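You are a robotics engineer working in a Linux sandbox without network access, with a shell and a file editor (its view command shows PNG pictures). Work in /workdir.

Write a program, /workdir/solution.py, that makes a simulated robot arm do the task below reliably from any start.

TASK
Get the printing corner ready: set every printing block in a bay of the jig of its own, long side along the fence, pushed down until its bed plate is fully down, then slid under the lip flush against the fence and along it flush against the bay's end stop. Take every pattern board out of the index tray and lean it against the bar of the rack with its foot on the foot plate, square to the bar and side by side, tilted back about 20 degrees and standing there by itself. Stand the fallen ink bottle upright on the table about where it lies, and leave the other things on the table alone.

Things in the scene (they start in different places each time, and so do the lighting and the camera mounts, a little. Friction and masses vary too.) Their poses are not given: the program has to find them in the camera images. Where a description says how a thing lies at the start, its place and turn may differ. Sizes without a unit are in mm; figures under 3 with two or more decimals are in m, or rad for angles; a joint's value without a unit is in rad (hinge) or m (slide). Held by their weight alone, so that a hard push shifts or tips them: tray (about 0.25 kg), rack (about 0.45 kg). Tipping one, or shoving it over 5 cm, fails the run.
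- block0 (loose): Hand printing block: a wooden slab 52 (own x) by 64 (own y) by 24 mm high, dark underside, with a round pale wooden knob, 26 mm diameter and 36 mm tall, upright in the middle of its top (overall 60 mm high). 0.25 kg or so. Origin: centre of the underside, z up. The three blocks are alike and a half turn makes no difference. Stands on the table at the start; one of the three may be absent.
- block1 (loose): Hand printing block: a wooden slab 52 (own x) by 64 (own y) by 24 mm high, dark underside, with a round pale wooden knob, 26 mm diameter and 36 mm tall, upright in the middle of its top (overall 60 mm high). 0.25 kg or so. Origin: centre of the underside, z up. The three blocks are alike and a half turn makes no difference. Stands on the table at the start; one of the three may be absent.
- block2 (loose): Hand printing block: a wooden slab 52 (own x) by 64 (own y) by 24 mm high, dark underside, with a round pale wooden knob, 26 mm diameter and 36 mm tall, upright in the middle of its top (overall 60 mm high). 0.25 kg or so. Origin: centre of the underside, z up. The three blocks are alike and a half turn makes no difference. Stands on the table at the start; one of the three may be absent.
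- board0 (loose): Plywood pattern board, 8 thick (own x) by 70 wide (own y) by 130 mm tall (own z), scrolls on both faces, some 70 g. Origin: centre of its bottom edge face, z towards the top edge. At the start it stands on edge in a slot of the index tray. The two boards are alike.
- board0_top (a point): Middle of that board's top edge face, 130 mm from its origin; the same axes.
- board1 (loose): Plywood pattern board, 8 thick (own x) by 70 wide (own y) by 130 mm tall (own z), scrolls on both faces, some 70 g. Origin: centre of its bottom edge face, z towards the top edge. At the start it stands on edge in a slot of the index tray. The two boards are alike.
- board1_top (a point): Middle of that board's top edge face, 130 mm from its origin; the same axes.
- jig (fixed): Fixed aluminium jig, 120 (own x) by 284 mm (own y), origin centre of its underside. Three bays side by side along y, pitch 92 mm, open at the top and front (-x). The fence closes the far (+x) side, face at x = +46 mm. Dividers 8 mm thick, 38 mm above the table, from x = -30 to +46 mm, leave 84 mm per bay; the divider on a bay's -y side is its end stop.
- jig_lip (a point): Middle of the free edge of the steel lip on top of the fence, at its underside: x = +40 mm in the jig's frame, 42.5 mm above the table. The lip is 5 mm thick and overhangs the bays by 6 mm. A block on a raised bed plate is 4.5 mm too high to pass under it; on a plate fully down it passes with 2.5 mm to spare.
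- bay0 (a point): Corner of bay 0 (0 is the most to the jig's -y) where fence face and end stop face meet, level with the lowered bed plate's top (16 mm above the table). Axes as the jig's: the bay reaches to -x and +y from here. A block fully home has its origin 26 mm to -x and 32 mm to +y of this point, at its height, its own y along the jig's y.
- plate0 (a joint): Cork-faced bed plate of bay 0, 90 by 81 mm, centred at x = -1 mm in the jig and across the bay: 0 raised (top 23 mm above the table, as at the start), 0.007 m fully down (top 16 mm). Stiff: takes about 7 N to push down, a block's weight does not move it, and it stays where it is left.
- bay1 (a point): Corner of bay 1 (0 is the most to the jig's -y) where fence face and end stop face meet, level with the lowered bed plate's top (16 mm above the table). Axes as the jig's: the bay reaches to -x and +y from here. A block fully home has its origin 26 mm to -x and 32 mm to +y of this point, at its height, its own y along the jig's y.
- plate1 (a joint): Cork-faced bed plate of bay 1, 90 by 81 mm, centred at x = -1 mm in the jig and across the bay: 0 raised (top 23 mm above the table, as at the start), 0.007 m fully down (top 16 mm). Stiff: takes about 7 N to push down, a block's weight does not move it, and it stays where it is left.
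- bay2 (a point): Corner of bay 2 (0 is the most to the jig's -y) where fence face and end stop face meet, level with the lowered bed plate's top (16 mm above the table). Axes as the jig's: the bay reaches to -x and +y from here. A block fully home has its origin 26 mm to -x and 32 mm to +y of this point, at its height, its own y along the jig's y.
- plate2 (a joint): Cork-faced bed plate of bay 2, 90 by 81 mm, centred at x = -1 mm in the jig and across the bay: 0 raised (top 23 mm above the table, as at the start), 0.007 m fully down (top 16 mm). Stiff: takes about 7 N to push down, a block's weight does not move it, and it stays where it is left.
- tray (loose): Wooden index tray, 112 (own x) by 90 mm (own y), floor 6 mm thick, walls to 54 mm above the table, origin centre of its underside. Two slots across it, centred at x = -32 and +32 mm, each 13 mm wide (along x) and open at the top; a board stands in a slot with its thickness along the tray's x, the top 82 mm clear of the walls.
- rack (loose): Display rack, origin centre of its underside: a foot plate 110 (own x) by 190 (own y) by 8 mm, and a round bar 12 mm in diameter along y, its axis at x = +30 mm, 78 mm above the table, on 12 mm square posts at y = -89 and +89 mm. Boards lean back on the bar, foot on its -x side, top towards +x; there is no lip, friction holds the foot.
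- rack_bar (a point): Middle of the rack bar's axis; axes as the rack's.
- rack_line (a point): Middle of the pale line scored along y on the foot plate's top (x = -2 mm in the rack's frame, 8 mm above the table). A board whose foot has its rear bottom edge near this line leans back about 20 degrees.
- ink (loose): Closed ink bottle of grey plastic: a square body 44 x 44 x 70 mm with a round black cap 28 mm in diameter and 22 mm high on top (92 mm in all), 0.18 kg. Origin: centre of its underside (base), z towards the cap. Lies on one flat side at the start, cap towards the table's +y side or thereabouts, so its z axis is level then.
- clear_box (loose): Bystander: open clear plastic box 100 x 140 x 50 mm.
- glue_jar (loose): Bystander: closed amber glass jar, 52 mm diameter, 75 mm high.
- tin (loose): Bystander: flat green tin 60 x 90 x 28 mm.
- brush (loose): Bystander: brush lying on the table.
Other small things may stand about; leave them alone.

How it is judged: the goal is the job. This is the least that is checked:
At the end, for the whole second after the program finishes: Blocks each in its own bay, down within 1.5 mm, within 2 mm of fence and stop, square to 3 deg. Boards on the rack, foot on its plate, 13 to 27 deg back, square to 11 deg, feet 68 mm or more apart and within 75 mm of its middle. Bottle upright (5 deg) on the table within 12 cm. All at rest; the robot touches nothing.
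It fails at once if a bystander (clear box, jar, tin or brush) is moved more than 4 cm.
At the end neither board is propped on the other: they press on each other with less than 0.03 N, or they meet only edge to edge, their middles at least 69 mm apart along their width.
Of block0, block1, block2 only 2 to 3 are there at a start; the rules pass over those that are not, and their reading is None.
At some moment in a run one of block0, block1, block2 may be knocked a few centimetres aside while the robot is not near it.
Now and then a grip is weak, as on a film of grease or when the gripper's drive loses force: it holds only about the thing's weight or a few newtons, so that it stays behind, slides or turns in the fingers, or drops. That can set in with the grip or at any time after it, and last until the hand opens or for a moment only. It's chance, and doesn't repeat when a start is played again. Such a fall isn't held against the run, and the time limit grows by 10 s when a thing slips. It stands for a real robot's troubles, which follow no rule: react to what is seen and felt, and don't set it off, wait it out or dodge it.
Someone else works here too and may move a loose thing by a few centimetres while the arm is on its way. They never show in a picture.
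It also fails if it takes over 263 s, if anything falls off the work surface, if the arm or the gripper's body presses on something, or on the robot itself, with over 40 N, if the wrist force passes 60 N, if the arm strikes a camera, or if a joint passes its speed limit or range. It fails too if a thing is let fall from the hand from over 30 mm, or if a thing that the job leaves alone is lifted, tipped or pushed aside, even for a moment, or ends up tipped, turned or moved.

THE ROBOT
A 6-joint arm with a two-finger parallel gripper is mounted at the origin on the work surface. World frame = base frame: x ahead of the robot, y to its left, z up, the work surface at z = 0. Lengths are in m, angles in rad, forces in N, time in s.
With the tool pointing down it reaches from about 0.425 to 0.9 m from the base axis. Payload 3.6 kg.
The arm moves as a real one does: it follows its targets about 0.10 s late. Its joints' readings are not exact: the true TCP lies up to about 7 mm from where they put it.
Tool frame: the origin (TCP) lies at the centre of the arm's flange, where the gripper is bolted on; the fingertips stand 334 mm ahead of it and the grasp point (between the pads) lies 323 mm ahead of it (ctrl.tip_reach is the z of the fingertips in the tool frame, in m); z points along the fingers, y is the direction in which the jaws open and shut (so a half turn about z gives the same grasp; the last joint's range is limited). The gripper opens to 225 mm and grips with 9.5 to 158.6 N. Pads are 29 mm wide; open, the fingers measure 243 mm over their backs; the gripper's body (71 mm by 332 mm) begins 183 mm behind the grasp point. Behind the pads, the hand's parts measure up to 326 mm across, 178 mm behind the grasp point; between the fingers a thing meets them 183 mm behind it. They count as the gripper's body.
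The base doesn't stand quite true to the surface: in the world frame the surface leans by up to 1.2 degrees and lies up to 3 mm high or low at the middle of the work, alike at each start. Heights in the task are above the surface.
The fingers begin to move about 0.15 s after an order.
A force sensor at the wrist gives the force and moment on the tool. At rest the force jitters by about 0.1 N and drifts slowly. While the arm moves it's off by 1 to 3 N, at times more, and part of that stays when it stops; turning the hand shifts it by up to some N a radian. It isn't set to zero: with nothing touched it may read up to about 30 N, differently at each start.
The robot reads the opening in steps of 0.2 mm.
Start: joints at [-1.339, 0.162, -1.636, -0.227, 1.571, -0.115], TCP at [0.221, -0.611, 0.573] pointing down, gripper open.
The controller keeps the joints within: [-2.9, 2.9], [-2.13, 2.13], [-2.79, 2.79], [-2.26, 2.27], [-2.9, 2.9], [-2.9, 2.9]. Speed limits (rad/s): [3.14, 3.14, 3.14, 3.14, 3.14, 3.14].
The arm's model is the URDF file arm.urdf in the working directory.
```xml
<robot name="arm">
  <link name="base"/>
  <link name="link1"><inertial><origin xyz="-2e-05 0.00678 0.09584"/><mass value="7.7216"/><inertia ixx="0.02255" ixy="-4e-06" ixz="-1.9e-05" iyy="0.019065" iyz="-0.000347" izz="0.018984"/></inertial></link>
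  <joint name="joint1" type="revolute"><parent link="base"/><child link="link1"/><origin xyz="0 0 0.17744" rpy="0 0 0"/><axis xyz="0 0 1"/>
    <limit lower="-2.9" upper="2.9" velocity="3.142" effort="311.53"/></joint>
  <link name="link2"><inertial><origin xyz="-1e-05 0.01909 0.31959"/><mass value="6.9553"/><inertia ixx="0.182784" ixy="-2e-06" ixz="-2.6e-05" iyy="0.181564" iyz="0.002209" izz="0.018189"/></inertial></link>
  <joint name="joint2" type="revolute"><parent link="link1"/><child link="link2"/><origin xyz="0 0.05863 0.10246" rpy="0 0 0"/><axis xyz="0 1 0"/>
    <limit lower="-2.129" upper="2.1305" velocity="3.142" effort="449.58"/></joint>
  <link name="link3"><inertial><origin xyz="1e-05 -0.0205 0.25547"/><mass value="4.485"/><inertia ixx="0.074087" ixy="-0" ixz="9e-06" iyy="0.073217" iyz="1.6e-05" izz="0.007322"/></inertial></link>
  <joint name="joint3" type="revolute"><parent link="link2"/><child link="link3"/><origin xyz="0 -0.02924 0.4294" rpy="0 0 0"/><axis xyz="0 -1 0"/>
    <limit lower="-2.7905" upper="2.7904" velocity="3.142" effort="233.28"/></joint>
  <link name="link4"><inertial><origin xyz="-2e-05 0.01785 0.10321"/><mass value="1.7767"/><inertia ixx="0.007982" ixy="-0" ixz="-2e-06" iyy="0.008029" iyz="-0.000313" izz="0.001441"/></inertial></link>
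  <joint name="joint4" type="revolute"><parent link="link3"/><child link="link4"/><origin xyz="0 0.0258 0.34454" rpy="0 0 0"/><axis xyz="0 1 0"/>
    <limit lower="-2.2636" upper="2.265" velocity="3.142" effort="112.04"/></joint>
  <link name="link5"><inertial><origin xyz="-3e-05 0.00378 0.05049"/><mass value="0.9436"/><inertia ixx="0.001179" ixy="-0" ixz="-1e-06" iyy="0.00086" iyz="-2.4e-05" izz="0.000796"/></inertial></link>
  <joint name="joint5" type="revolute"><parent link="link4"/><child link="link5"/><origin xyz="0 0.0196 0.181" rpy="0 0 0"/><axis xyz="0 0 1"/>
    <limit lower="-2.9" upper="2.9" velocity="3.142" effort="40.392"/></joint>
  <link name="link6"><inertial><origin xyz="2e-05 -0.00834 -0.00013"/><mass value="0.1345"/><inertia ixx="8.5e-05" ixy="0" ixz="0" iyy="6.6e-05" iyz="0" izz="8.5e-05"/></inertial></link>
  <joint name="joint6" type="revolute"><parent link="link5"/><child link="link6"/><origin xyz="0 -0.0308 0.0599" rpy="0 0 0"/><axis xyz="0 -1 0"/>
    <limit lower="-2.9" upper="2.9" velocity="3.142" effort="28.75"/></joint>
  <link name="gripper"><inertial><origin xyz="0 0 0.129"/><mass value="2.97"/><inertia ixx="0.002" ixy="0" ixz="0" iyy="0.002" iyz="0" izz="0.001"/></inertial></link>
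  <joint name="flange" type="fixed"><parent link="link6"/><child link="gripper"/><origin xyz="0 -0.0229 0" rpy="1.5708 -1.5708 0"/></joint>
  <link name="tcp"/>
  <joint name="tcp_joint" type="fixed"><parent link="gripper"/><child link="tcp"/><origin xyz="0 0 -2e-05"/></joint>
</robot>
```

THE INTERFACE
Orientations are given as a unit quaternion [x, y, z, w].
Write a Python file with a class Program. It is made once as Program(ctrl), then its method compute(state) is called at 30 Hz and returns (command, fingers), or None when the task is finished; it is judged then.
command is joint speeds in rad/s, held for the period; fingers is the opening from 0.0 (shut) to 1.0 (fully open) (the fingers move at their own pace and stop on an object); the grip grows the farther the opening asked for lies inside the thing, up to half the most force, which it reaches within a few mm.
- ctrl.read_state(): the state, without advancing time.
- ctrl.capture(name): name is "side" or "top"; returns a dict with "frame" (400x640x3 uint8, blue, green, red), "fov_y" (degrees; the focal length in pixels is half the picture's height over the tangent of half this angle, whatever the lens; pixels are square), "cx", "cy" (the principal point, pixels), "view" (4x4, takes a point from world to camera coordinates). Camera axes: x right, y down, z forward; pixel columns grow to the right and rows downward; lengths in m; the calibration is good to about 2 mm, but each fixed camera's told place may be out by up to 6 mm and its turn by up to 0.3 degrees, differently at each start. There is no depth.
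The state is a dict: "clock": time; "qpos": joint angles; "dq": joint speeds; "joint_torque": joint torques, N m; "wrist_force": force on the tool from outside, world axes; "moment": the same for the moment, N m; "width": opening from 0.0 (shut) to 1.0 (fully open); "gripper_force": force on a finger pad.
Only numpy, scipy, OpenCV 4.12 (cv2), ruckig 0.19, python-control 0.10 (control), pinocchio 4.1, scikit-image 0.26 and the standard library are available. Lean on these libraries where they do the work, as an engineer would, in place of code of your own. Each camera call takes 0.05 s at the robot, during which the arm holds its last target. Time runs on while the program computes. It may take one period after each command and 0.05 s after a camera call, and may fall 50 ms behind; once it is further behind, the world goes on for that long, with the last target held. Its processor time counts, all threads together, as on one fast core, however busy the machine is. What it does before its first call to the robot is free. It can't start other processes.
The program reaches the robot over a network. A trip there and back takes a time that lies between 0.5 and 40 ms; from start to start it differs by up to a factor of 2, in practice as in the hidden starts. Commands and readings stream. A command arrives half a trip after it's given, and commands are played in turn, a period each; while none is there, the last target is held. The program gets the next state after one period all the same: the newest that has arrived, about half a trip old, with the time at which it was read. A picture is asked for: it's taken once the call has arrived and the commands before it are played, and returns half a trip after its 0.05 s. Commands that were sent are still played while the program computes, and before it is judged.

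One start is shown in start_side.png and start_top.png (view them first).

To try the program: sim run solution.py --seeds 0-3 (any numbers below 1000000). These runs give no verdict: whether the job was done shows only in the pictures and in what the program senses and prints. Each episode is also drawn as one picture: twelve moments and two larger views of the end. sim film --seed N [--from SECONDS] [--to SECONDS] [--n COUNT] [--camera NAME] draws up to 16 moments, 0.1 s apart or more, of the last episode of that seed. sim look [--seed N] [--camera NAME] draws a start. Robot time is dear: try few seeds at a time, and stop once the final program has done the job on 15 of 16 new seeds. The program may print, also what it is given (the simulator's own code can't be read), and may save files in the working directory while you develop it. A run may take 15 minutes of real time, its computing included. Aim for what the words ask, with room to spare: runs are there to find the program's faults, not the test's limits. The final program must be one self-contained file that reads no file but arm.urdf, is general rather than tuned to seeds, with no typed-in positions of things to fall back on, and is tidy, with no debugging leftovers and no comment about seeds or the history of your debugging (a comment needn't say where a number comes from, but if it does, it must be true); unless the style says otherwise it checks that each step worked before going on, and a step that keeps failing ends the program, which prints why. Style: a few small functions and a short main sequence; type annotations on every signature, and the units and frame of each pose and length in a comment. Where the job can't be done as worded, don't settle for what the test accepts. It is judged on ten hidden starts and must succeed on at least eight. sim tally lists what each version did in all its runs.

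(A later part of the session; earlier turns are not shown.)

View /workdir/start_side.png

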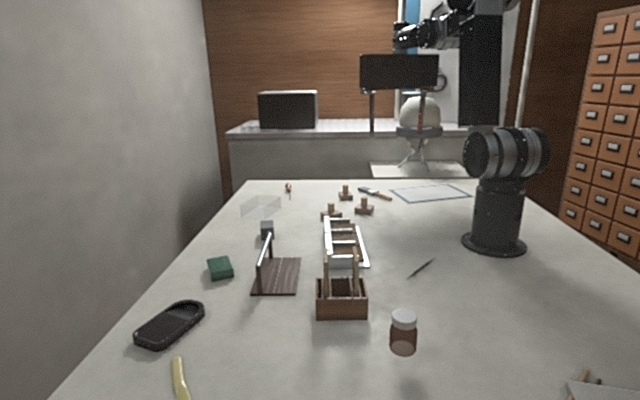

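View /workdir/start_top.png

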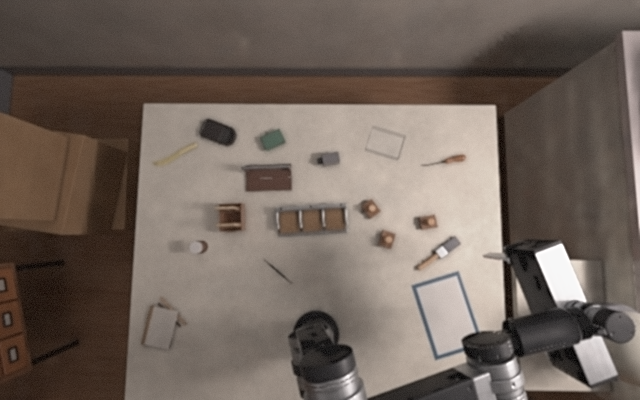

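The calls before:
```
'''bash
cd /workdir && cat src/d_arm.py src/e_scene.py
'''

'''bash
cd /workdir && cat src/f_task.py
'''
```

```text
# ----------------------------------------------------------------------------------------------- arm

PERIOD = 1 / 30  # s
FULL_GAP = 0.225  # m between the pads, fully open
# Calibration of the cell, from pictures of the fingers and from touching the bare surface: what to add
# to the joint readings (rad), and the table frame in the base frame.
JOINT_ZERO = np.array([1.5, -4.2, 2.3, -5.0, 3.7, 0.0]) / 1000
TABLE = shift(z=-0.0059) @ turn([-0.00115, -0.01007, 0])
# The hand moves in polar coordinates: radius (m), bearing (rad), height (m), tilt about the radial and
# about the tangential direction (rad), twist (rad). At zero twist the jaws open tangentially.
POLAR_SPEED = np.array([0.35, 0.9, 0.3, 1.0, 0.8, 2.0])
POLAR_ACCELERATION = np.array([1.0, 1.8, 1.0, 2.2, 2.0, 5.0])
YIELD_RATE = np.array([0.3, 0.8, 0.2]) / 1000  # m/s per N: the arm is stiffest vertically, softest sideways
HAND_DOWN = turn(X * np.pi)
HAND_BODY = [box((-38, 38), (-168, 168), (-334, -185), BLACK)]  # in the hand's frame
CUBE = box((-1000, 1000), (-1000, 1000), (-1000, 1000), BLACK).corners


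def to_polar(pose: Array) -> Array:
    """Polar coordinates of a hand pose."""
    bearing = heading(pose[:3, 3])
    local = (turn(-Z * bearing) @ pose @ HAND_DOWN.T)[:3, :3]
    tilt = np.cross(Z, local[:, 2]) / np.sinc(np.arccos(np.clip(local[2, 2], -1, 1)) / np.pi)
    twist = heading(turn(-tilt)[:3, :3] @ local[:, 0])
    return np.array([np.hypot(*pose[:2, 3]), bearing, pose[2, 3], tilt[0], tilt[1], twist])


def from_polar(polar: Vector) -> Array:
    """The hand pose with these polar coordinates."""
    radius, bearing, height, roll, pitch, twist = polar
    return turn(Z * bearing) @ shift(radius, 0, height) @ turn([roll, pitch, 0]) @ turn(Z * twist) @ HAND_DOWN


def least_twist(pose: Array) -> Array:
    """Of the two hand poses that make the same grasp, the one that is easier on the last joint."""
    return min(pose, pose @ turn(Z * np.pi), key=lambda p: abs(to_polar(p)[5]))


def hand_points(pose: Array, gap: float) -> Array:
    """Points (m) along the fingers' backs and under the hand's body, with the pads a gap (m) apart."""
    backs = product((-0.015, 0, 0.015), (-gap / 2 - 0.01, gap / 2 + 0.01), np.linspace(-0.18, 0, 19))
    body = product((-0.036, 0.036), np.linspace(-0.166, 0.166, 12), (-0.19, -0.23))
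    return carry(pose, [*backs, *body])


class Arm:
    """Kinematics, motions and the gripper. Motions are generators of joint targets."""

    def __init__(self, tip_reach: float) -> None:
        self.model = pin.buildModelFromUrdf("arm.urdf")
        self.data = self.model.createData()
        self.tcp = self.model.getFrameId("tcp")
        self.reach = tip_reach  # m from the flange to the fingertips
        self.state: dict[str, Any] = {}
        self.target: Array | None = None  # joint readings (rad) asked for
        self.gap = FULL_GAP  # m asked for between the pads
        self.held: str | None = None  # name of what is in the hand
        self.firm_force = 0.0  # N on a pad just after it was gripped
        self.empty_for = 0  # periods for which the pads have not felt it

    def sense(self, state: dict[str, Any]) -> None:
        """Take in the newest readings."""
        self.state = state
        if self.target is None:
            self.target = np.array(state["qpos"])

    def forward(self, joints: Array) -> Array:
        """The hand pose at these joint readings (rad)."""
        pin.framesForwardKinematics(self.model, self.data, joints + JOINT_ZERO)
        return relative(TABLE, self.data.oMf[self.tcp].homogeneous) @ shift(z=self.reach)

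    def inverse(self, pose: Array, joints: Array) -> Array:
        """Joint readings (rad) for a hand pose, found by Newton steps from the given ones."""
        flange = pin.SE3(TABLE @ pose @ shift(z=-self.reach))
        for _ in range(25):
            pin.framesForwardKinematics(self.model, self.data, joints + JOINT_ZERO)
            error = pin.log6(self.data.oMf[self.tcp].actInv(flange)).vector
            if np.abs(error).max() < 1e-6 and np.all(np.abs(joints) < self.model.upperPositionLimit - 0.02):
                return joints
            jacobian = pin.computeFrameJacobian(self.model, self.data, joints + JOINT_ZERO, self.tcp)
            step = np.linalg.solve(jacobian, error)
            joints = joints + step / max(1.0, np.abs(step).max() / 0.4)
        raise Setback(f"the hand cannot reach {pose[:3, 3].round(3)}")

    def route(self, pose: Array) -> Array:
        """Joint readings (rad) at even steps on the way to a hand pose; a Setback if there is no way."""
        joints = [self.target]
        for polar in np.linspace(to_polar(self.goal), to_polar(pose), 7)[1:]:
            joints.append(self.inverse(from_polar(polar), joints[-1]))
        return np.array(joints)

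    def reaches(self, pose: Array) -> bool:
        """Whether the hand can get to a pose with the elbow still bent and the wrist well above the table."""
        try:
            joints = self.route(pose)[-1]
        except Setback:
            return False
        self.forward(joints)
        return abs(joints[2]) > 0.3 and self.data.oMi[4].translation[2] > 0.21

    def above(self, pose: Array, lift: float) -> Array:
        """The hand pose lifted (m), and tilted less if it would be out of reach up there."""
        polar = to_polar(shift(z=lift) @ pose)
        options = [from_polar(polar * (1, 1, 1, share, share, 1)) for share in np.linspace(1, 0, 6)]
        return next(filter(self.reaches, options), options[-1])

    def outline(self, joints: Array) -> list[Array]:
        """Convex solids (corners, m) that enclose the arm and the hand's body at these joints (rad)."""
        body = solids(HAND_BODY, self.forward(joints))
        halves = {2: (0.08, 0.13, 0.08), 3: (0.07, 0.13, 0.07), 4: (0.055, 0.122, 0.055), 6: (0.04, 0.06, 0.04)}
        frames = {i: relative(TABLE, self.data.oMi[i].homogeneous) for i in halves}
        shoulder, elbow, wrist, flange = (carry(frames[i], CUBE * half) for i, half in halves.items())
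        links = (shoulder, elbow), (elbow, wrist), (carry(frames[4], CUBE * 0.05), flange)
        return body + [np.vstack(link) for link in links]

    @property
    def hand(self) -> Array:
        """The measured hand pose."""
        return self.forward(self.state["qpos"])

    @property
    def goal(self) -> Array:
        """The hand pose asked for."""
        return self.forward(self.target)

    @property
    def force(self) -> Array:
        """Wrist force reading (N, not zeroed)."""
        return self.state["wrist_force"]

    @property
    def width(self) -> float:
        """Measured distance (m) between the pads."""
        return self.state["width"] * FULL_GAP

    def tick(self, pose: Array | None = None) -> Steps:
        """One control period towards a nearby hand pose, watching the grip: if it weakens, squeeze harder."""
        yield self.target if pose is None else self.inverse(pose, self.target)
        if self.held and self.state["gripper_force"] < 0.7 * self.firm_force:
            self.gap = min(self.gap, max(self.width - 0.004, 0))
        self.empty_for = self.empty_for + 1 if self.held and self.state["gripper_force"] < 0.1 else 0
        if self.empty_for > 3:
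            name, self.held = self.held, None
            raise Setback(f"the {name} slipped out of the hand")

    def wait(self, seconds: float) -> Steps:
        """Hold still."""
        for _ in range(round(seconds / PERIOD)):
            yield from self.tick()

    def settle(self) -> Steps:
        """Come to rest; returns the mean wrist force (N) and moment (N m) as one vector."""
        yield from self.wait(0.2)
        readings = []
        for _ in range(5):
            yield from self.tick()
            readings.append(np.r_[self.force, self.state["moment"]])
        return np.mean(readings, axis=0)

    def move(self, pose: Array, speed: float = 0.5, guard: float = 20.0) -> Steps:
        """Move the hand to a pose at up to a speed (m/s); back off if the force changes by guard (N)."""
        start, zero = to_polar(self.goal), self.force
        way = to_polar(pose) - start
        route = self.route(pose)
        joint_way = np.abs(np.diff(route, axis=0)).max() * (len(route) - 1)
        length = np.linalg.norm(pose[:3, 3] - self.goal[:3, 3])
        limits, profile = ruckig.InputParameter(1), ruckig.Trajectory(1)
        limits.target_position = [1.0]
        limits.max_velocity = [1 / max(*np.abs(way) / POLAR_SPEED, length / speed, joint_way / 2.2, 1e-3)]
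        limits.max_acceleration = [1 / max(*np.abs(way) / POLAR_ACCELERATION, 1e-3)]
        limits.max_jerk = [8 * limits.max_acceleration[0]]
        ruckig.Ruckig(1).calculate(limits, profile)
        trail, pressed = [self.target] * 8, 0
        for time in np.arange(PERIOD, profile.duration + PERIOD, PERIOD):
            yield from self.tick(from_polar(start + way * profile.at_time(time)[0][0]))
            trail.append(self.target)
            pressed = pressed + 1 if np.linalg.norm(self.force - zero) > guard else 0
            if pressed == 2:
                for _ in range(10):
                    yield trail[-9]
                raise Setback(f"bumped into something at {self.hand[:3, 3].round(3)}")

    def rise(self, height: float, speed: float = 0.3) -> Steps:
        """Go straight up until the fingertips are at least this high (m)."""
        yield from self.move(self.above(self.goal, max(height - self.goal[2, 3], 0)), speed)

    def feel(self, direction: Array, distance: float, speed: float, limit: float, zero: Array) -> Steps:
        """Creep (m/s) along a unit direction for up to a distance (m); returns whether a force of
        limit (N) over the free wrist reading zero stopped the hand."""
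        pose, pressed = self.goal, 0
        while distance > 0 or pressed:
            pressed = pressed + 1 if (zero[:3] - self.force) @ direction > limit else 0
            if pressed == 3:
                return True
            if not pressed:
                pose = shift(*direction * speed * PERIOD) @ pose
                distance -= speed * PERIOD
            yield from self.tick(pose)
        return False

    def unload(self) -> Steps:
        """Lift the hand just clear of what it has touched: fingers that move while on a surface jam."""
        clear = shift(z=self.hand[2, 3] - self.goal[2, 3] + 0.0007) @ self.goal
        yield from self.move(shift(z=0.006) @ clear, 0.02, 30)  # the joints' friction swallows a smaller step
        yield from self.move(clear, 0.006)
        yield from self.wait(0.3)

    def slide(self, frame: Array, axis: int, push: Vector, zero: Array, squaring: float = 0.0) -> Steps:
        """Bear on the surroundings with the force push (N, in the frame's axes) until the hand stalls along
        one of those axes, as it should near the frame's origin. zero is the free wrist reading. The hand
        yields to a moment about the vertical at squaring (rad/s per N m)."""
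        axes, pose, sign = frame[:3, :3], self.goal, np.sign(push[axis])
        history = []
        for _ in range(round(9 / PERIOD)):
            exerted = (zero[:3] - self.force) @ axes
            moment = self.state["moment"][2] - zero[5]
            past = sign * relative(frame, self.hand)[axis, 3]
            history.append((past, exerted[axis] / push[axis], moment * squaring))
            recent = np.array(history[-12:])
            if np.ptp(recent[:, 0]) < 0.0003 and recent[:, 1].mean() > 0.85 and len(recent) == 12:
                if abs(recent[:, 2].mean()) < 1.2 * DEG:
                    return
            if past > 0.007 or np.linalg.norm(exerted) > 40:
                break
            velocity = YIELD_RATE * (push - exerted)
            if past < -0.005 and exerted[axis] / push[axis] < 0.6:
                velocity[axis] = sign * 0.008
            if abs(exerted[2] - push[2]) > 9:  # ease off before going on
                velocity *= 0, 0, 1
            pose = nudge(pose, PERIOD * np.r_[axes @ velocity, Z * squaring * moment])
            yield from self.tick(pose)
        raise Setback(f"the {self.held} did not come to a firm stop")

    def open_to(self, gap: float) -> Steps:
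        """Let go and bring the pads a gap (m) apart, or as near to that as they will go."""
        self.held, self.gap = None, gap
        yield from self.wait(0.2)
        for _ in range(25):
            before = self.width
            yield from self.wait(0.1)
            if abs(self.width - before) < 0.0005:
                return

    def ease_open(self, gap: float) -> Steps:
        """Let go slowly, so that the thing settles against the pads instead of falling; gap in m."""
        self.held = None
        for opening in np.arange(self.gap, min(gap, self.width + 0.013), 0.01 * PERIOD):
            self.gap = opening
            yield from self.tick()
        yield from self.open_to(gap)

    def grip(self, name: str, size: float, squeeze: float) -> Steps:
        """Close on a thing of a known size (m), asking for a gap that is squeeze (m) smaller."""
        yield from self.open_to(size - squeeze)
        if not -0.003 < self.width - size < 0.006 or self.state["gripper_force"] < 0.5:
            raise Setback(f"no firm grip on the {name}, with the pads {self.width * 1000:.1f} mm apart")
        self.held, self.firm_force = name, self.state["gripper_force"]


# ------------------------------------------------------------------------------------------- cameras

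WORK_AREA = np.mgrid[0.3:0.9:20j, -0.5:0.5:30j, 0:1].reshape(3, -1).T  # m: surface within reach, ahead


class Cameras:
    """Takes pictures, with each camera's told pose corrected so that it agrees with the arm."""

    def __init__(self, ctrl: Any, arm: Arm) -> None:
        self.ctrl, self.arm = ctrl, arm
        self.correction = {"top": np.eye(4), "side": np.eye(4)}  # in each camera's frame

    def take(self, name: str) -> View:
        """A picture from one camera, with the arm's pixels marked as hidden."""
        shot = self.ctrl.capture(name)
        frame = shot["frame"].astype(np.float32)
        view = View(name, frame, len(frame) / 2 / np.tan(shot["fov_y"] * DEG / 2), np.array([shot["cx"], shot["cy"]]),
                    self.correction[name] @ shot["view"] @ TABLE, np.ones(frame.shape[:2], np.float32))
        view = view.behind(self.arm.outline(self.arm.state["qpos"]))
        columns, rows = np.clip(view.project(WORK_AREA).astype(int), 0, np.array(frame.shape[1::-1]) - 1).T
        table = np.quantile(frame[rows, columns], 0.6, axis=0, method="inverted_cdf",
                            weights=view.clear[rows, columns] + 1e-3)
        return replace(view, image=cv2.transform(frame, FEATURES / table))

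    def look(self) -> Steps:
        """Let the arm come to rest; returns the top and the side view."""
        yield from self.arm.wait(0.25)
        return [self.take("top"), self.take("side")]

    def correct(self, view: View, landmarks: Sequence[tuple[Array, Array]]) -> View:
        """Fit the correction of a view's camera to landmarks seen without it; returns the corrected view."""
        spread, noise = 0.003, 0.4  # how far out a told pose (m, rad) and a landmark (px) usually are

        def misses(error: Array) -> Array:
            camera = nudge(np.eye(4), error * spread) @ view.camera
            return np.array([replace(view, camera=camera).project(point) - pixel for point, pixel in landmarks])

        error = least_squares(lambda e: np.r_[misses(e).ravel() / noise, e], np.zeros(6), loss="soft_l1").x
        if np.median(np.linalg.norm(misses(error), axis=1)) > 1.5:
            raise Setback(f"the {view.name} camera cannot be brought to agree with the arm")
        self.correction[view.name] = nudge(np.eye(4), error * spread)
        return replace(view, camera=self.correction[view.name] @ view.camera)


# --------------------------------------------------------------------------------------------- scene

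SLOTS = (0.032, -0.032)  # m along the tray's x
PLACES = (-0.041, 0.041)  # m along the rack's y: where the boards go
LEAN = 18 * DEG  # on the upright side of 20 degrees, as only friction holds a board's foot
LYING = turn(Y * np.pi / 2)  # a fallen thing: own z level along x, own x down
SEARCH_TILES = [shift(0.55, y) for y in (-0.35, 0, 0.35)]  # together they cover the surface within reach
TILE_RADIUS = 0.27  # m
BAY_OFFSETS = np.mgrid[-0.09:0.007:0.002, -0.016:0.037:0.002, 0:1].reshape(3, -1).T  # m from a block's home
BLOCK_SCORE = 0.64  # least match that counts as a block


def sweep(rest: Array, span: float, pitch: float) -> list[Array]:
    """Guesses in every search tile for a thing resting like this, turned every pitch across a span (degrees)."""
    return [pose for tile in SEARCH_TILES for pose in spun(tile @ rest, span * DEG, pitch * DEG)]


def best(name: str, sightings: Sequence[Sighting], least: float = 0.55) -> Array:
    """The pose of the best sighting, provided that it scores well enough."""
    sighting = max(sightings, key=lambda s: s.score, default=None)
    if sighting is None or sighting.score < least:
        raise Setback(f"cannot see the {name}")
    return sighting.pose


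def leaning_pose(place: float) -> Array:
    """Pose, in the rack's frame, of a board that leans on the bar at a place (m) along it."""
    foot = 0.030 - 0.070 * np.tan(LEAN) - 0.006 / np.cos(LEAN)
    return shift(foot, place, 0.008) @ turn(Y * LEAN) @ shift(-0.004)


def is_upright(pose: Array) -> bool:
    """Whether a thing's own z points up rather than sideways."""
    return bool(pose[2, 2] > 0.8)


def fallen_block(near: Array, views: Sequence[View]) -> Sighting | None:
    """The best match for a block that lies on one of its sides close to a pose."""
    found = []
    for model, height in ((BLOCK, 0.026), (BLOCK_CROSSWISE, 0.032)):
        found += find(model, spun(shift(*near[:2, 3], height) @ LYING, 2 * np.pi, 20 * DEG), views, 0.02, 1)
    return max(found, key=lambda s: s.score, default=None)


class Scene:
    """Where everything was last seen or left."""

    def __init__(self, top: View) -> None:
        self.jig = best("jig", find(JIG, sweep(np.eye(4), 90, 7.5), [top], TILE_RADIUS, 1))
        top = top.behind(solids(JIG, self.jig))
        self.rack = best("rack", find(RACK, sweep(np.eye(4), 120, 10), [top], TILE_RADIUS, 2))
        top = top.behind(solids(RACK, self.rack))
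        self.slots = list(SLOTS)  # those with a board in them
        self.tray = best("tray", find(tray_with_boards(SLOTS), sweep(np.eye(4), 180, 10), [top], TILE_RADIUS, 2))
        self.leaning: dict[float, Array] = {}  # place -> board pose in the rack's frame
        self.strays: list[Array] = []  # boards that are neither in the tray nor properly on the rack
        self.foot_hint = np.zeros(3)  # m: the foot of a fallen board is its end nearer to this point
        self.bottle: Array | None = None
        self.bottle_spot = np.zeros(3)  # m: middle of the bottle when first seen
        self.block_count = 0  # 0 until they have been counted
        self.loose: list[Array] = []  # blocks on the table
        self.in_bay: dict[int, Array] = {}  # blocks in the jig, taken to be square to it
        self.seated: dict[int, float] = {}  # bays whose block was felt to be home -> leeway (m) of the check by eye

    def home(self, bay: int) -> Array:
        """Pose of a block that is fully home in a bay."""
        return self.jig @ shift(0.020, BAY_CENTRES[bay] / 1000 - 0.010, 0.016)

    def free_place(self, finger_room: bool) -> tuple[float, Array]:
        """The next place on the rack, and a board's pose there in the rack's frame; if asked, shifted
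        to leave room for a finger beside the other board."""
        place = along = next(place for place in PLACES if place not in self.leaning)
        if finger_room and -place in self.leaning:
            along = self.leaning[-place][1, 3] + np.copysign(0.088, place)
        return place, leaning_pose(along)

    def things(self, omit: Array | None = None) -> list[Thing]:
        """Everything known, leaving out the thing whose pose is given."""
        things = [(JIG, self.jig), (RACK, self.rack), (tray_with_boards(self.slots), self.tray), (BOTTLE, self.bottle)]
        things += [(BLOCK, pose) for pose in (*self.loose, *self.in_bay.values())]
        things += [(BOARD, pose) for pose in (*self.strays, *(self.rack @ p for p in self.leaning.values()))]
        return [(model, pose) for model, pose in things if pose is not None and pose is not omit]

    def survey(self, views: Sequence[View]) -> None:
        """Look for everything afresh, in pictures taken with the arm out of the way."""
        self.strays, self.loose = [], []
        self.see_tray(views)
        self.see_rack(views)
        self.see_boards(views)
        self.see_bottle(views)
        self.see_bays(views[0])
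        self.see_loose_blocks(views)

    def see_tray(self, views: Sequence[View]) -> Array:
        """Find the tray near where it was, and which slots hold a board; returns its pose."""
        guesses = spun(self.tray, 60 * DEG, 10 * DEG)
        pose = best("tray", find(tray_with_boards(self.slots), guesses, views[:1], 0.07, 1), 0.45)
        self.slots = [x for x in SLOTS if shows_plywood(BOARD_HEAD, pose @ shift(x, 0, 0.006), views)]
        views = unobstructed(views, pose[:3, 3], self.things(self.tray))
        self.tray = refine(tray_with_boards(self.slots), pose, views).pose
        return self.tray

    def see_rack(self, views: Sequence[View]) -> Array:
        """Find the rack near where it was; returns its pose."""
        top = without(views[0], self.things(self.rack))
        found = find(RACK, spun(self.rack, 60 * DEG, 10 * DEG), [top], 0.07, 1)
        self.rack = best("rack", [*found, refine(RACK, self.rack, [top])], 0.3)
        return self.rack

    def see_boards(self, views: Sequence[View]) -> None:
        """Measure the boards that lean on the rack, and search for those that have fallen."""
        self.leaning = {}
        freedoms = np.vstack([ON_TABLE[:2], np.r_[0, 0, 0, 0.02 * self.rack[:3, 1]]])
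        places = [y for y in PLACES if shows_plywood(BOARD_HEAD, self.rack @ leaning_pose(y), views[:1])]
        for place in reversed(places):
            guess = self.rack @ leaning_pose(place)
            seen = unobstructed(views, guess[:3, 3], self.things(self.rack))
            pose = refine(BOARD, refine(BOARD, guess, seen, freedoms).pose, seen[:1]).pose
            on_rack = relative(self.rack, pose)
            skew, lean, _ = Rotation.from_matrix(on_rack[:3, :3]).as_euler("ZYX", degrees=True)
            if abs(skew) < 9 and 14 < lean < 26 and abs(on_rack[1, 3] - place) < 0.02:
                self.leaning[place] = on_rack
            else:
                self.strays.append(pose)
        missing = 2 - len(self.slots) - len(places)
        if missing > 0:
            self.strays += self.fallen_boards(views)[:missing]

    def fallen_boards(self, views: Sequence[View]) -> list[Array]:
        """Poses of boards that lie more or less flat, on the table or on something else."""
        standing = [self.rack @ p for p in self.leaning.values()] + [self.tray @ shift(x, 0, 0.006) for x in self.slots]
        top = without(views[0], [(BOARD, pose) for pose in standing])
        by_hue = replace(top, image=top.image * np.float32([0.1, 1, 1]) + np.float32(0.9 * X))
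        poses = []
        for rough in find(BOARD_CENTRED, sweep(shift(z=0.004) @ LYING, 180, 10), [by_hue], TILE_RADIUS, 6):
            if not shows_plywood(BOARD_CENTRED, rough.pose, [top]):
                continue
            pose = rough.pose
            for _ in range(3):
                pose = refine(BOARD_CENTRED, self.resting(pose, top), [top]).pose
            if (self.foot_hint - pose[:3, 3])[:2] @ pose[:2, 2] > 0:
                pose = pose @ turn(X * np.pi)
            poses.append(pose @ shift(z=-0.065))
        return poses

    def resting(self, centred: Array, top: View) -> Array:
        """A flat board's centred pose, raised along the line of sight and tipped to rest on what is under it."""
        level = shift(*centred[:2, 3]) @ turn(Z * heading(centred[:3, 2]))
        grid = np.mgrid[-0.06:0.06:13j, -0.03:0.03:5j, 0:1].reshape(3, -1).T
        heights = np.zeros(len(grid))
        for model, pose in ((JIG, self.jig), (RACK[:1], self.rack), (TRAY, self.tray)):
            local = carry(relative(pose, level), grid)[:, :2]
            for part in model:
                low, high = part.corners.min(0), part.corners.max(0)
                heights = np.maximum(heights, high[2] * np.all((local > low[:2]) & (local < high[:2]), axis=1))
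        *slope, height = linprog(Z, -(grid + Z), -heights, bounds=(None, None)).x  # the lowest plane over it all
        lying = level @ turn([np.arctan(slope[1]), -np.arctan(slope[0]), 0]) @ LYING
        lying[:3, 3] = top.ground(top.project(centred[:3, 3]), height + 0.004)
        return lying

    def see_bottle(self, views: Sequence[View]) -> Array:
        """Find the bottle: at first anywhere with its cap towards +y, later near where it was; returns its pose."""
        lying, others = shift(z=0.022) @ LYING, self.things(self.bottle)
        if self.bottle is None:
            views = [without(views[0], others), views[1]]
            self.bottle = best("bottle", find(BOTTLE, sweep(turn(Z * np.pi / 2) @ lying, 180, 15), views, TILE_RADIUS, 4))
            self.bottle_spot = middle(BOTTLE, self.bottle)
        else:
            spot = shift(*middle(BOTTLE, self.bottle)[:2])
            views = unobstructed(views, spot[:3, 3], others)
            rests = spun(spot @ lying, 2 * np.pi, 15 * DEG), spun(spot, np.pi / 2, 15 * DEG)
            found = [sighting for guesses in rests for sighting in find(BOTTLE, guesses, views, 0.12, 2)]
            self.bottle = best("bottle", [*found, refine(BOTTLE, self.bottle, views)], 0.5)
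        return self.bottle

    def see_bays(self, top: View) -> None:
        """Find the knobs in the jig; a block that has left its corner no longer counts as seated."""
        knobs = {bay: find_knob(self.home(bay), BAY_OFFSETS, top) for bay in range(3)}
        self.in_bay = {bay: pose for bay, pose in knobs.items() if pose is not None and self.block_count}
        self.seated = {bay: leeway for bay, leeway in self.seated.items()
                       if bay in self.in_bay and apart(self.in_bay[bay], self.home(bay)) < leeway}

    def blocks_near(self, views: Sequence[View], guesses: Sequence[Array], radius: float) -> list[Sighting]:
        """Blocks on the table, standing or on a side, within about radius (m) of the guesses, best first."""
        others = [thing for thing in self.things() if not any(thing[1] is pose for pose in self.loose)]
        rough = find(BLOCK, guesses, [without(views[0], others)], radius, 4)
        blocks = []
        for one in rough:
            neighbours = [(BLOCK, s.pose) for s in rough if s is not one and s.score > BLOCK_SCORE]
            seen = unobstructed(views, one.pose[:3, 3], others + neighbours)
            both_ways = [refine(BLOCK, one.pose @ turn(Z * angle), seen) for angle in (0, np.pi / 2)]
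            standing = max(both_ways, key=lambda s: edge_contrast(solids(BLOCK, s.pose)[0], views[0]))
            fallen = fallen_block(one.pose, seen) if self.block_count and 0.45 < standing.score < 0.8 else None
            if fallen and fallen.score > max(standing.score, BLOCK_SCORE) + 0.03:
                blocks.append(fallen)
            elif standing.score > BLOCK_SCORE:
                blocks.append(replace(standing, pose=refine(BLOCK, standing.pose, [seen[0].unshaded()]).pose))
        return sorted(blocks, key=lambda s: -s.score)

    def see_loose_blocks(self, views: Sequence[View]) -> None:
        """Find all blocks outside the jig, and check that none is unaccounted for."""
        poses = [s.pose for s in self.blocks_near(views, sweep(np.eye(4), 180, 15), TILE_RADIUS)]
        self.block_count = min(max(self.block_count, sum(map(is_upright, poses)) + len(self.in_bay), 2), 3)
        self.loose = poses[:self.block_count - len(self.in_bay)]
        if len(self.loose) + len(self.in_bay) < self.block_count:
            raise Setback("a block is nowhere to be seen")

    def see_next_block(self, views: Sequence[View]) -> Array:
        """Find the first loose block again, near where it was; returns its pose."""
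        found = self.blocks_near(views, spun(shift(*self.loose[0][:2, 3]), np.pi, 15 * DEG), 0.1)
        self.loose[0] = best("block", sorted(found, key=lambda s: apart(s.pose, self.loose[0]))[:1])
        return self.loose[0]
```

```text
# ---------------------------------------------------------------------------------------------- task

TRAVEL_HEIGHT = 0.175  # m: fingertips clear of everything on the table
PARK = from_polar([0.65, -1.22, 0.24, 0, 0, 0])  # out of both cameras' way
SHOW_POSES = [from_polar(polar) for polar in (  # spread over the work, fingers in sight of both cameras
    (0.57, -0.72, 0.19, 0.52, 0, 1.1), (0.72, -0.35, 0.19, 0.6, 0, 1.1),
    (0.70, 0.15, 0.21, -0.65, 0, -1.1), (0.58, 0.75, 0.21, -0.52, 0, -1.1))]
# Grasps are hand poses in the thing's own frame.
KNOB_GRASP = shift(z=0.036) @ HAND_DOWN  # jaws along the long side; fingertips pass over the jig's lip
FACE_GRASP = shift(z=0.096) @ turn(Z * np.pi / 2) @ HAND_DOWN  # on a board's faces; fingertips above the bar
MAX_SETBACKS = 4  # per job


@dataclass(frozen=True)
class Grip:
    """How the pads close on a thing; all in m."""
    name: str
    size: float  # of the thing between the pads
    squeeze: float  # how much less than that is asked for
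    gap: float  # opening before and after
    creep: float = 0.0  # from how far above the grasp the fingertips feel their way, lest they hit a surface


@dataclass(frozen=True)
class Plan:
    """How a thing is taken from one pose to another."""
    start: Array
    end: Array
    grasp: Array
    grip: Grip


KNOB_GRIP = Grip("block", 0.026, 0.0016, 0.044)
BOTTLE_GRIP = Grip("bottle", 0.044, 0.0012, 0.062)
FACE_GRIP = Grip("board", 0.008, 0.001, 0.036)
EDGE_GRIP = Grip("board", 0.070, 0.002, 0.086, 0.007)


def lying_grasp(along: float, below: float, tilt: float) -> Array:
    """Grasp of a LYING thing: fingertips along its own z and below its axis (m), hand tilted (rad) towards its top."""
    return shift(below, 0, along) @ turn(Y * (np.pi / 2 + tilt))


# Across a flat board's width, with the pads' lowest corners just below its middle plane.
EDGE_GRASPS = [lying_grasp(along, 0.001 - 0.0145 * np.sin(tilt * DEG), tilt * DEG)
               for along in (0.105, 0.085, 0.06) for tilt in (48, 38, 28)]


def stances(spot: Array, facing: float) -> list[Array]:
    """Upright poses on the table at a spot (m), ever farther turned from a heading (rad)."""
    turns = sorted(np.arange(-180, 180, 30) * DEG, key=abs)
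    return [shift(*spot[:2]) @ turn(Z * (facing + angle)) for angle in turns]


class Program:
    """Runs the job as one generator that is advanced once per control period."""

    def __init__(self, ctrl: Any) -> None:
        self.arm = Arm(ctrl.tip_reach)
        self.cameras = Cameras(ctrl, self.arm)
        self.scene: Scene
        self.overview: View  # latest top view with the arm out of the way
        self.finished = False
        self.stale = False  # whether the scene must be surveyed before going on
        self.picked_at = np.eye(4)  # hand pose of the latest grasp
        self.seatings: Counter[int] = Counter()  # tries per bay since a block was put into it
        self.steps = self.main()

    def compute(self, state: dict[str, Any]) -> tuple[Array, float] | None:
        """Joint speeds (rad/s) and finger opening (0 to 1) for this period, or None at the end."""
        arm = self.arm
        arm.sense(state)
        try:
            target = next(self.steps)
        except StopIteration:
            return None
        except Setback as reason:
            print(f"Giving up: {reason}.")
            return None
        speeds = (target - arm.target) / PERIOD
        speeds /= max(1.0, np.abs(speeds).max() / 2.5)
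        arm.target = arm.target + speeds * PERIOD
        return speeds, arm.gap / FULL_GAP

    def main(self) -> Steps:
        """Do one job after another, until a look at the whole table shows that none is left."""
        yield from self.calibrate()
        setbacks: Counter[str] = Counter()
        while not self.finished:
            name, steps = self.next_job() or ("final check", self.final_check())
            try:
                yield from steps
            except Setback as reason:
                print(f"Setback with the {name}: {reason}.")
                yield from self.back_off()
                setbacks[name] += 1
                if setbacks[name] > MAX_SETBACKS:
                    raise Setback(f"too many setbacks with the {name}; last, {reason}") from reason
                self.stale = True
        print(f"Done: {self.scene.block_count} blocks home, both boards on the rack, bottle upright.")

    def next_job(self) -> tuple[str, Steps] | None:
        """The name and the steps of the first job still to do."""
        scene = self.scene
        if self.stale:
            return "survey", self.inspect()
        if not is_upright(scene.bottle):  # first, while the tilted hand still has room over the rack
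            return "bottle", self.stand_bottle()
        if len(scene.leaning) < 2:
            return "board", self.rescue_board() if scene.strays or not scene.slots else self.fetch_board()
        if unseated := scene.in_bay.keys() - scene.seated.keys():
            return "block", self.reseat_block(min(unseated))
        if scene.loose:
            return "block", self.fetch_block()
        return None

    def final_check(self) -> Steps:
        """Finish if a fresh survey leaves nothing to do."""
        yield from self.inspect()
        if job := self.next_job():
            raise Setback(f"a {job[0]} is not as it should be")
        self.finished = True

    # Looking

    def calibrate(self) -> Steps:
        """Show the fingers to the cameras to line these up with the arm, then find everything."""
        top, side = yield from self.cameras.look()
        marks = {"top": [], "side": []}
        self.arm.gap = 0.11
        for pose in SHOW_POSES:
            yield from self.arm.move(pose)
            yield from self.arm.wait(0.1)
            for view in (yield from self.cameras.look()):
                marks[view.name].append(landmark(fingers(self.arm.width), self.arm.hand, view))
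        self.overview = top = self.cameras.correct(top, marks["top"])
        self.scene = scene = Scene(top)
        scene.survey([top, self.cameras.correct(side, marks["side"])])
        for model, pose in scene.things(scene.jig):
            marks["side"].append(landmark(model, pose, unobstructed([top, side], pose[:3, 3], scene.things(pose))[1]))
        self.cameras.correct(side, marks["side"])

    def inspect(self) -> Steps:
        """Park the arm and survey the table."""
        yield from self.arm.move(PARK)
        views = yield from self.cameras.look()
        self.overview, self.stale = views[0], True
        self.scene.survey(views)
        self.stale = False

    def lookout(self, thing: Thing, hand: Array) -> Array:
        """A hand pose close beside the given one, at a safe height, from which the arm does not hide the thing."""
        corners = np.vstack(solids(*thing))
        blank = replace(self.overview, clear=np.ones_like(self.overview.clear))
        area = 1 - blank.behind([np.vstack([corners + 0.02 * way for way in (X, -X, Y, -Y)])]).clear
        radius, bearing, height, _, _, twist = to_polar(hand)
        outwards, radial = np.copysign(1, bearing), np.copysign(np.pi / 2, twist)
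        options = product(((0.06, 0.25), (0.09, 0.45), (0.14, 0.45), (0.22, 0.45), (0.35, 0.45)),
                          (twist, radial), (outwards, -outwards))
        for (aside, roll), twist, side in options:
            roll = 0 if self.arm.held else -side * roll
            pose = from_polar([radius, bearing + side * aside / radius, max(height, TRAVEL_HEIGHT), roll, 0, twist])
            if self.arm.reaches(pose):
                clear = blank.behind(self.arm.outline(self.arm.route(pose)[-1])).clear
                if np.sum(area * clear) > 0.95 * area.sum():
                    return pose
        raise Setback("the arm is in the camera's way")

    def look_closely(self, thing: Thing, grasp: Array, see: Callable[[Sequence[View]], Array]) -> Steps:
        """Stop just short of a thing and find it again, until it is where it was expected; returns its pose."""
        model, pose = thing
        for _ in range(3):
            yield from self.arm.move(self.lookout((model, pose), least_twist(pose @ grasp)))
            views = yield from self.cameras.look()
            half, front = 500 * self.arm.width + 12, (40, 110) if self.arm.held else (17, 2)
            hand = solids([box((-front[0], front[0]), (-half, half), (-190, front[1]), BLACK)], self.arm.hand)
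            expected, pose = pose, see([view.behind(hand) for view in views])
            if apart(expected, pose) < 0.02:
                return pose
        raise Setback("it keeps moving")

    # Handling

    def plan(self, pose: Array, grasps: Sequence[Array], ends: Sequence[Array], grip: Grip) -> Plan | None:
        """The first grasp and end pose for a thing with which the hand reaches, and has room, at both ends."""
        others = self.scene.things(pose)

        def works(hand: Array, room: float) -> bool:
            return (clearance(hand_points(hand, grip.size), others) > room
                    and self.arm.reaches(hand) and self.arm.reaches(shift(z=0.05) @ hand))

        either_way = [grasp @ turn(Z * angle) for grasp in grasps
                      for angle in sorted((0, np.pi), key=lambda a: abs(to_polar(pose @ grasp @ turn(Z * a))[5]))]
        for room in (0.009, 0.004, 0.001):
            usable = [grasp for grasp in either_way if works(shift(z=grip.creep) @ pose @ grasp, max(room, 0.004))]
            for end, grasp in product(ends, usable):
                if works(end @ grasp, room):
                    return Plan(pose, end, grasp, grip)
        return None

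    def roomy(self, grip: Grip, hand: Array, pose: Array) -> Grip:
        """The grip, opened less wide if the fingers would come near a neighbour of the thing at a pose."""
        for gap in np.linspace(grip.gap, grip.size + 0.006, 5):
            if clearance(hand_points(shift(z=grip.creep) @ hand, gap), self.scene.things(pose)) > 0.004:
                break
        return replace(grip, gap=gap)

    def pick(self, hand: Array, grip: Grip) -> Steps:
        """Come straight down to a hand pose and close on the thing there."""
        arm = self.arm
        arm.gap = grip.gap
        yield from arm.move(arm.above(hand, TRAVEL_HEIGHT - hand[2, 3]))
        if abs(arm.width - grip.gap) > 0.003:
            yield from arm.open_to(grip.gap)
        yield from arm.move(shift(z=0.045) @ hand, 0.2, 15)
        yield from arm.move(shift(z=grip.creep) @ hand, 0.06, 10)
        zero = yield from arm.settle()
        if grip.creep and (yield from arm.feel(-Z, grip.creep + 0.004, grip.creep / 3.5, 2, zero)):
            yield from arm.unload()
        yield from arm.grip(grip.name, grip.size, grip.squeeze)
        self.picked_at = arm.hand

    def put_down(self, hand: Array, direction: Array, slack: float, gap: float) -> Steps:
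        """Lower what is held along a direction until it lands, which is due at a hand pose but comes up to
        slack (m) sooner if it has slid in the fingers; then open to a gap (m)."""
        yield from self.arm.move(shift(*-slack * direction) @ hand, 0.12, 12)
        zero = yield from self.arm.settle()
        if not (yield from self.arm.feel(direction, slack - 0.005, 0.009, 2, zero)):
            yield from self.arm.feel(direction, 0.011, 0.004, 2, zero)
        if hand_points(self.arm.hand, gap)[:, 2].min() < 0.003:
            yield from self.arm.unload()
        yield from self.arm.ease_open(gap)

    def transfer(self, plan: Plan | None, lift: float) -> Steps:
        """Move a thing to its planned pose on the table, lifting it by lift (m) on the way."""
        if plan is None:
            raise Setback("there is no way to get at it")
        start, end = plan.start @ plan.grasp, plan.end @ plan.grasp
        yield from self.pick(start, self.roomy(plan.grip, start, plan.start))
        yield from self.arm.move(self.arm.above(start, lift), 0.2)
        yield from self.arm.move(self.arm.above(end, lift))
        yield from self.put_down(end, -Z, 0.025, self.roomy(plan.grip, end, plan.start).gap)
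        yield from self.arm.rise(TRAVEL_HEIGHT, 0.15)

    def back_off(self) -> Steps:
        """After a setback: put back what is still held, let go and rise."""
        arm = self.arm
        try:
            if arm.held:
                above = arm.above(self.picked_at, 0.15)
                yield from arm.rise(above[2, 3])
                yield from arm.move(above)
                yield from self.put_down(self.picked_at, -Z, 0.055, arm.width + 0.006)
        except Setback as reason:
            print(f"Could not put it back: {reason}.")
            if arm.held:
                raise
        yield from arm.open_to(arm.width + 0.014)
        yield from arm.rise(TRAVEL_HEIGHT, 0.15)

    # The bottle

    def stand_bottle(self) -> Steps:
        """Take the bottle with the hand tilted towards its cap, and tilt the hand the other way to stand it up.
        If there is no room or reach for that, first lay the bottle on a bare spot, cap towards +y."""
        scene = self.scene
        self.arm.gap = BOTTLE_GRIP.gap
        grasps = [lying_grasp(along, 0.005, tilt * DEG) for along in (0.030, 0.021) for tilt in (42, 35, 50, 29)]
        pose = yield from self.look_closely((BOTTLE, scene.bottle), grasps[0], scene.see_bottle)
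        if is_upright(pose):
            return
        spot = middle(BOTTLE, pose)
        strayed = np.linalg.norm(spot - scene.bottle_spot) > 0.07
        spots = [(scene.bottle_spot if strayed else spot) + 0.012 * way for way in (0 * X, X, -X, Y, -Y)]
        spot = max(spots, key=lambda point: min(clearance(point[None], scene.things(pose)), 0.06))
        plan = self.plan(pose, grasps, stances(spot, heading(pose[:3, 2])), BOTTLE_GRIP)
        if plan:
            on_the_spot = not strayed and plan.end[:3, 0] @ pose[:3, 2] > 0.8
            yield from self.transfer(plan, 0.035 if on_the_spot else 0.1)
        else:
            ends = [stance @ shift(-0.035, 0, 0.022) @ LYING
                    for stance in stances(bare_spot(self.overview, spot, 0.065), np.pi / 2)]
            plan = self.plan(pose, [lying_grasp(along, 0.008, 0) for along in (0.036, 0.018, 0.054)], ends, BOTTLE_GRIP)
            yield from self.transfer(plan, 0.1)
        scene.bottle = plan.end

    # The boards

    def fetch_board(self) -> Steps:
        """Draw a board out of the tray by its faces and lean it on the rack."""
        scene = self.scene
        self.arm.gap = FACE_GRIP.gap
        slot = scene.slots[0]
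        standing = shift(slot, 0, 0.006)
        tray = (tray_with_boards(scene.slots), scene.tray)
        pose = (yield from self.look_closely(tray, standing @ FACE_GRASP, scene.see_tray)) @ standing
        if slot not in scene.slots:
            raise Setback("it is no longer in its slot")
        yield from self.pick(least_twist(pose @ FACE_GRASP), FACE_GRIP)
        scene.slots.remove(slot)
        upright = scene.rack @ leaning_pose(0)
        yield from self.lean_board(relative(upright, least_twist(upright @ FACE_GRASP)), FACE_GRIP)

    def rescue_board(self) -> Steps:
        """Bring a stray board to the rack; if the arm cannot raise it as it lies, first lay it down another way."""
        scene = self.scene
        if not scene.strays:
            raise Setback("one board is nowhere to be seen")
        pose = scene.strays[0]
        grip, grasps = (FACE_GRIP, [FACE_GRASP]) if is_upright(pose) else (EDGE_GRIP, EDGE_GRASPS)
        leaning = [scene.rack @ scene.free_place(grip is EDGE_GRIP)[1]]
        if plan := self.plan(pose, grasps, leaning, grip):
            yield from self.pick(pose @ plan.grasp, self.roomy(grip, pose @ plan.grasp, pose))
            scene.strays.pop(0)
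            yield from self.lean_board(plan.grasp, grip)
            return
        spot = bare_spot(self.overview, pose[:3, 3], 0.085)
        flat = [stance @ shift(-0.065, 0, 0.004) @ LYING for stance in stances(spot, heading(spot))]
        handy = [end for end in flat if self.plan(end, EDGE_GRASPS[:1], leaning, EDGE_GRIP)]
        plan = self.plan(pose, [lying_grasp(along, 0.001, 0) for along in (0.065, 0.035, 0.095)], handy, EDGE_GRIP)
        yield from self.transfer(plan, 0.15)
        scene.strays[0], scene.foot_hint, self.stale = plan.end, plan.end[:3, 3], True

    def lean_board(self, grasp: Array, grip: Grip) -> Steps:
        """Carry the held board to the rack, stand it on the plate with its back at the bar, and let go."""
        arm, scene = self.arm, self.scene
        place, leaning = scene.free_place(grip is EDGE_GRIP)
        in_rack, lift = leaning @ grasp, 0.17
        try:
            yield from arm.move(arm.above(arm.goal, lift), 0.15)
            yield from arm.rise(in_rack[2, 3] + lift - 0.01)
            rack = yield from self.look_closely((RACK, scene.rack), shift(z=lift) @ in_rack, scene.see_rack)
            hand, downwards = rack @ in_rack, -(rack @ leaning)[:3, 2]
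            before_bar = shift(*-0.008 * rack[:3, 0] - 0.036 * downwards) @ hand
            yield from arm.move(shift(*-0.01 * rack[:3, 0]) @ arm.above(before_bar, 0.135))
            yield from arm.move(before_bar, 0.15, 12)
            yield from self.put_down(hand, downwards, 0.032, self.roomy(grip, hand, rack).gap)
        finally:
            scene.foot_hint = (arm.hand @ np.linalg.inv(grasp))[:3, 3]
        scene.foot_hint = carry(rack, -0.15 * X)  # a board that slides off the bar goes foot first
        scene.leaning[place] = leaning
        yield from arm.move(shift(*-0.05 * downwards) @ arm.goal, 0.1)
        yield from arm.rise(TRAVEL_HEIGHT)

    # The blocks

    def fetch_block(self) -> Steps:
        """Take the first loose block to the farthest bay that is needed, and seat it."""
        arm, scene = self.arm, self.scene
        arm.gap = KNOB_GRIP.gap
        pose = scene.loose[0]
        if is_upright(pose):
            pose = yield from self.look_closely((BLOCK, pose), KNOB_GRASP, scene.see_next_block)
        if not is_upright(pose) or not arm.reaches(least_twist(pose @ KNOB_GRASP)):
            yield from self.restand_block(pose)
            return
        yield from self.pick(least_twist(pose @ KNOB_GRASP), KNOB_GRIP)
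        empty = [bay for bay in range(3) if bay not in scene.in_bay]
        bay = sorted(empty, key=lambda b: apart(scene.home(b), pose))[:len(scene.loose)][-1]
        scene.loose.pop(0)
        self.seatings[bay] = 0
        yield from arm.move(shift(z=0.12) @ arm.goal)
        yield from arm.move(shift(z=0.104) @ self.entry(bay))
        yield from arm.move(shift(z=0.031) @ self.entry(bay), 0.12, 12)
        yield from self.seat_block(bay, (yield from arm.settle()))

    def restand_block(self, pose: Array) -> Steps:
        """Stand a block on a bare spot: one that lies on its side, or is awkward for a hand pointing straight down."""
        if is_upright(pose):
            facing = heading(pose[:3, 0])
            radial = turn(Z * (heading(pose[:3, 3]) - facing))
            grasps = [radial @ KNOB_GRASP @ turn(Y * tilt * DEG) for tilt in (0, -20, 20)]
        else:
            facing = heading(pose[:3, 2])
            grasps = [lying_grasp(0.039, 0.008, tilt * DEG) for tilt in (45, 35, 25)]
        spot = bare_spot(self.overview, pose[:3, 3], 0.07)
        yield from self.transfer(self.plan(pose, grasps, stances(spot, facing), KNOB_GRIP), 0.11)
        self.stale = True

    def entry(self, bay: int) -> Array:
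        """Hand pose that holds a block on a bay's lowered plate, clear of the lip and of both dividers."""
        return least_twist(self.scene.home(bay) @ shift(-0.016, 0.010) @ KNOB_GRASP)

    def reseat_block(self, bay: int) -> Steps:
        """Seat a block that is in a bay but not home; if that has been tried, take it out for a fresh start."""
        arm, pose = self.arm, self.scene.in_bay[bay]
        yield from self.pick(shift(z=0.007) @ least_twist(pose @ KNOB_GRASP), replace(KNOB_GRIP, creep=0.016))
        yield from arm.move(shift(z=0.0055) @ self.entry(bay), 0.02, 30)
        yield from arm.move(shift(z=0.012) @ self.entry(bay), 0.02, 30)
        if self.seatings[bay] < 2:
            yield from self.seat_block(bay, (yield from arm.settle()))
            return
        hand = least_twist(shift(*bare_spot(self.overview, pose[:3, 3], 0.07)) @ KNOB_GRASP)
        yield from arm.move(shift(z=0.104) @ self.entry(bay), 0.1)
        yield from arm.move(shift(z=0.12) @ hand)
        yield from self.put_down(hand, -Z, 0.025, KNOB_GRIP.gap)
        yield from arm.rise(TRAVEL_HEIGHT)
        self.stale = True

    def seat_block(self, bay: int, zero: Array) -> Steps:
        """Press the held block and its plate down, then slide it to the fence and along to the end stop.
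        zero is the wrist reading with the block hanging free."""
        arm, scene = self.arm, self.scene
        corner = scene.home(bay) @ shift(z=KNOB_GRASP[2, 3])  # where the fingertips should end up
        self.seatings[bay] += 1
        try:
            for speed, force in ((0.008, 5), (0.004, 17)):
                if not (yield from arm.feel(-Z, arm.goal[2, 3] - corner[2, 3] + 0.0055, speed, force, zero)):
                    raise Setback("the block slid in the fingers while the plate was pressed")
            if arm.hand[2, 3] - corner[2, 3] > 0.013:
                raise Setback("the block stopped too high, or hangs by the end of its knob")
            yield from arm.slide(corner, 0, (14, 0, -5), zero, 0.2)
            yield from arm.slide(corner, 1, (7, -12, -5), zero)
            miss = relative(corner, arm.hand)[:2, 3]
            if miss[0] < -0.002 or abs(miss[1]) > 0.0045 or miss.sum() < -0.0035:
                self.seatings[bay] += 1  # it may lie crosswise, which pushing again would not cure
                raise Setback(f"the block stopped {(1000 * miss).round(1)} mm from the corner of bay {bay}")
        finally:
            arm.held = None  # it stands on the plate now, so a setback must not carry it back
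        yield from arm.open_to(KNOB_GRIP.gap)
        scene.in_bay[bay] = scene.home(bay)
        scene.seated[bay] = 0.005 if self.seatings[bay] == 1 else 0.007
        yield from arm.rise(TRAVEL_HEIGHT)
```

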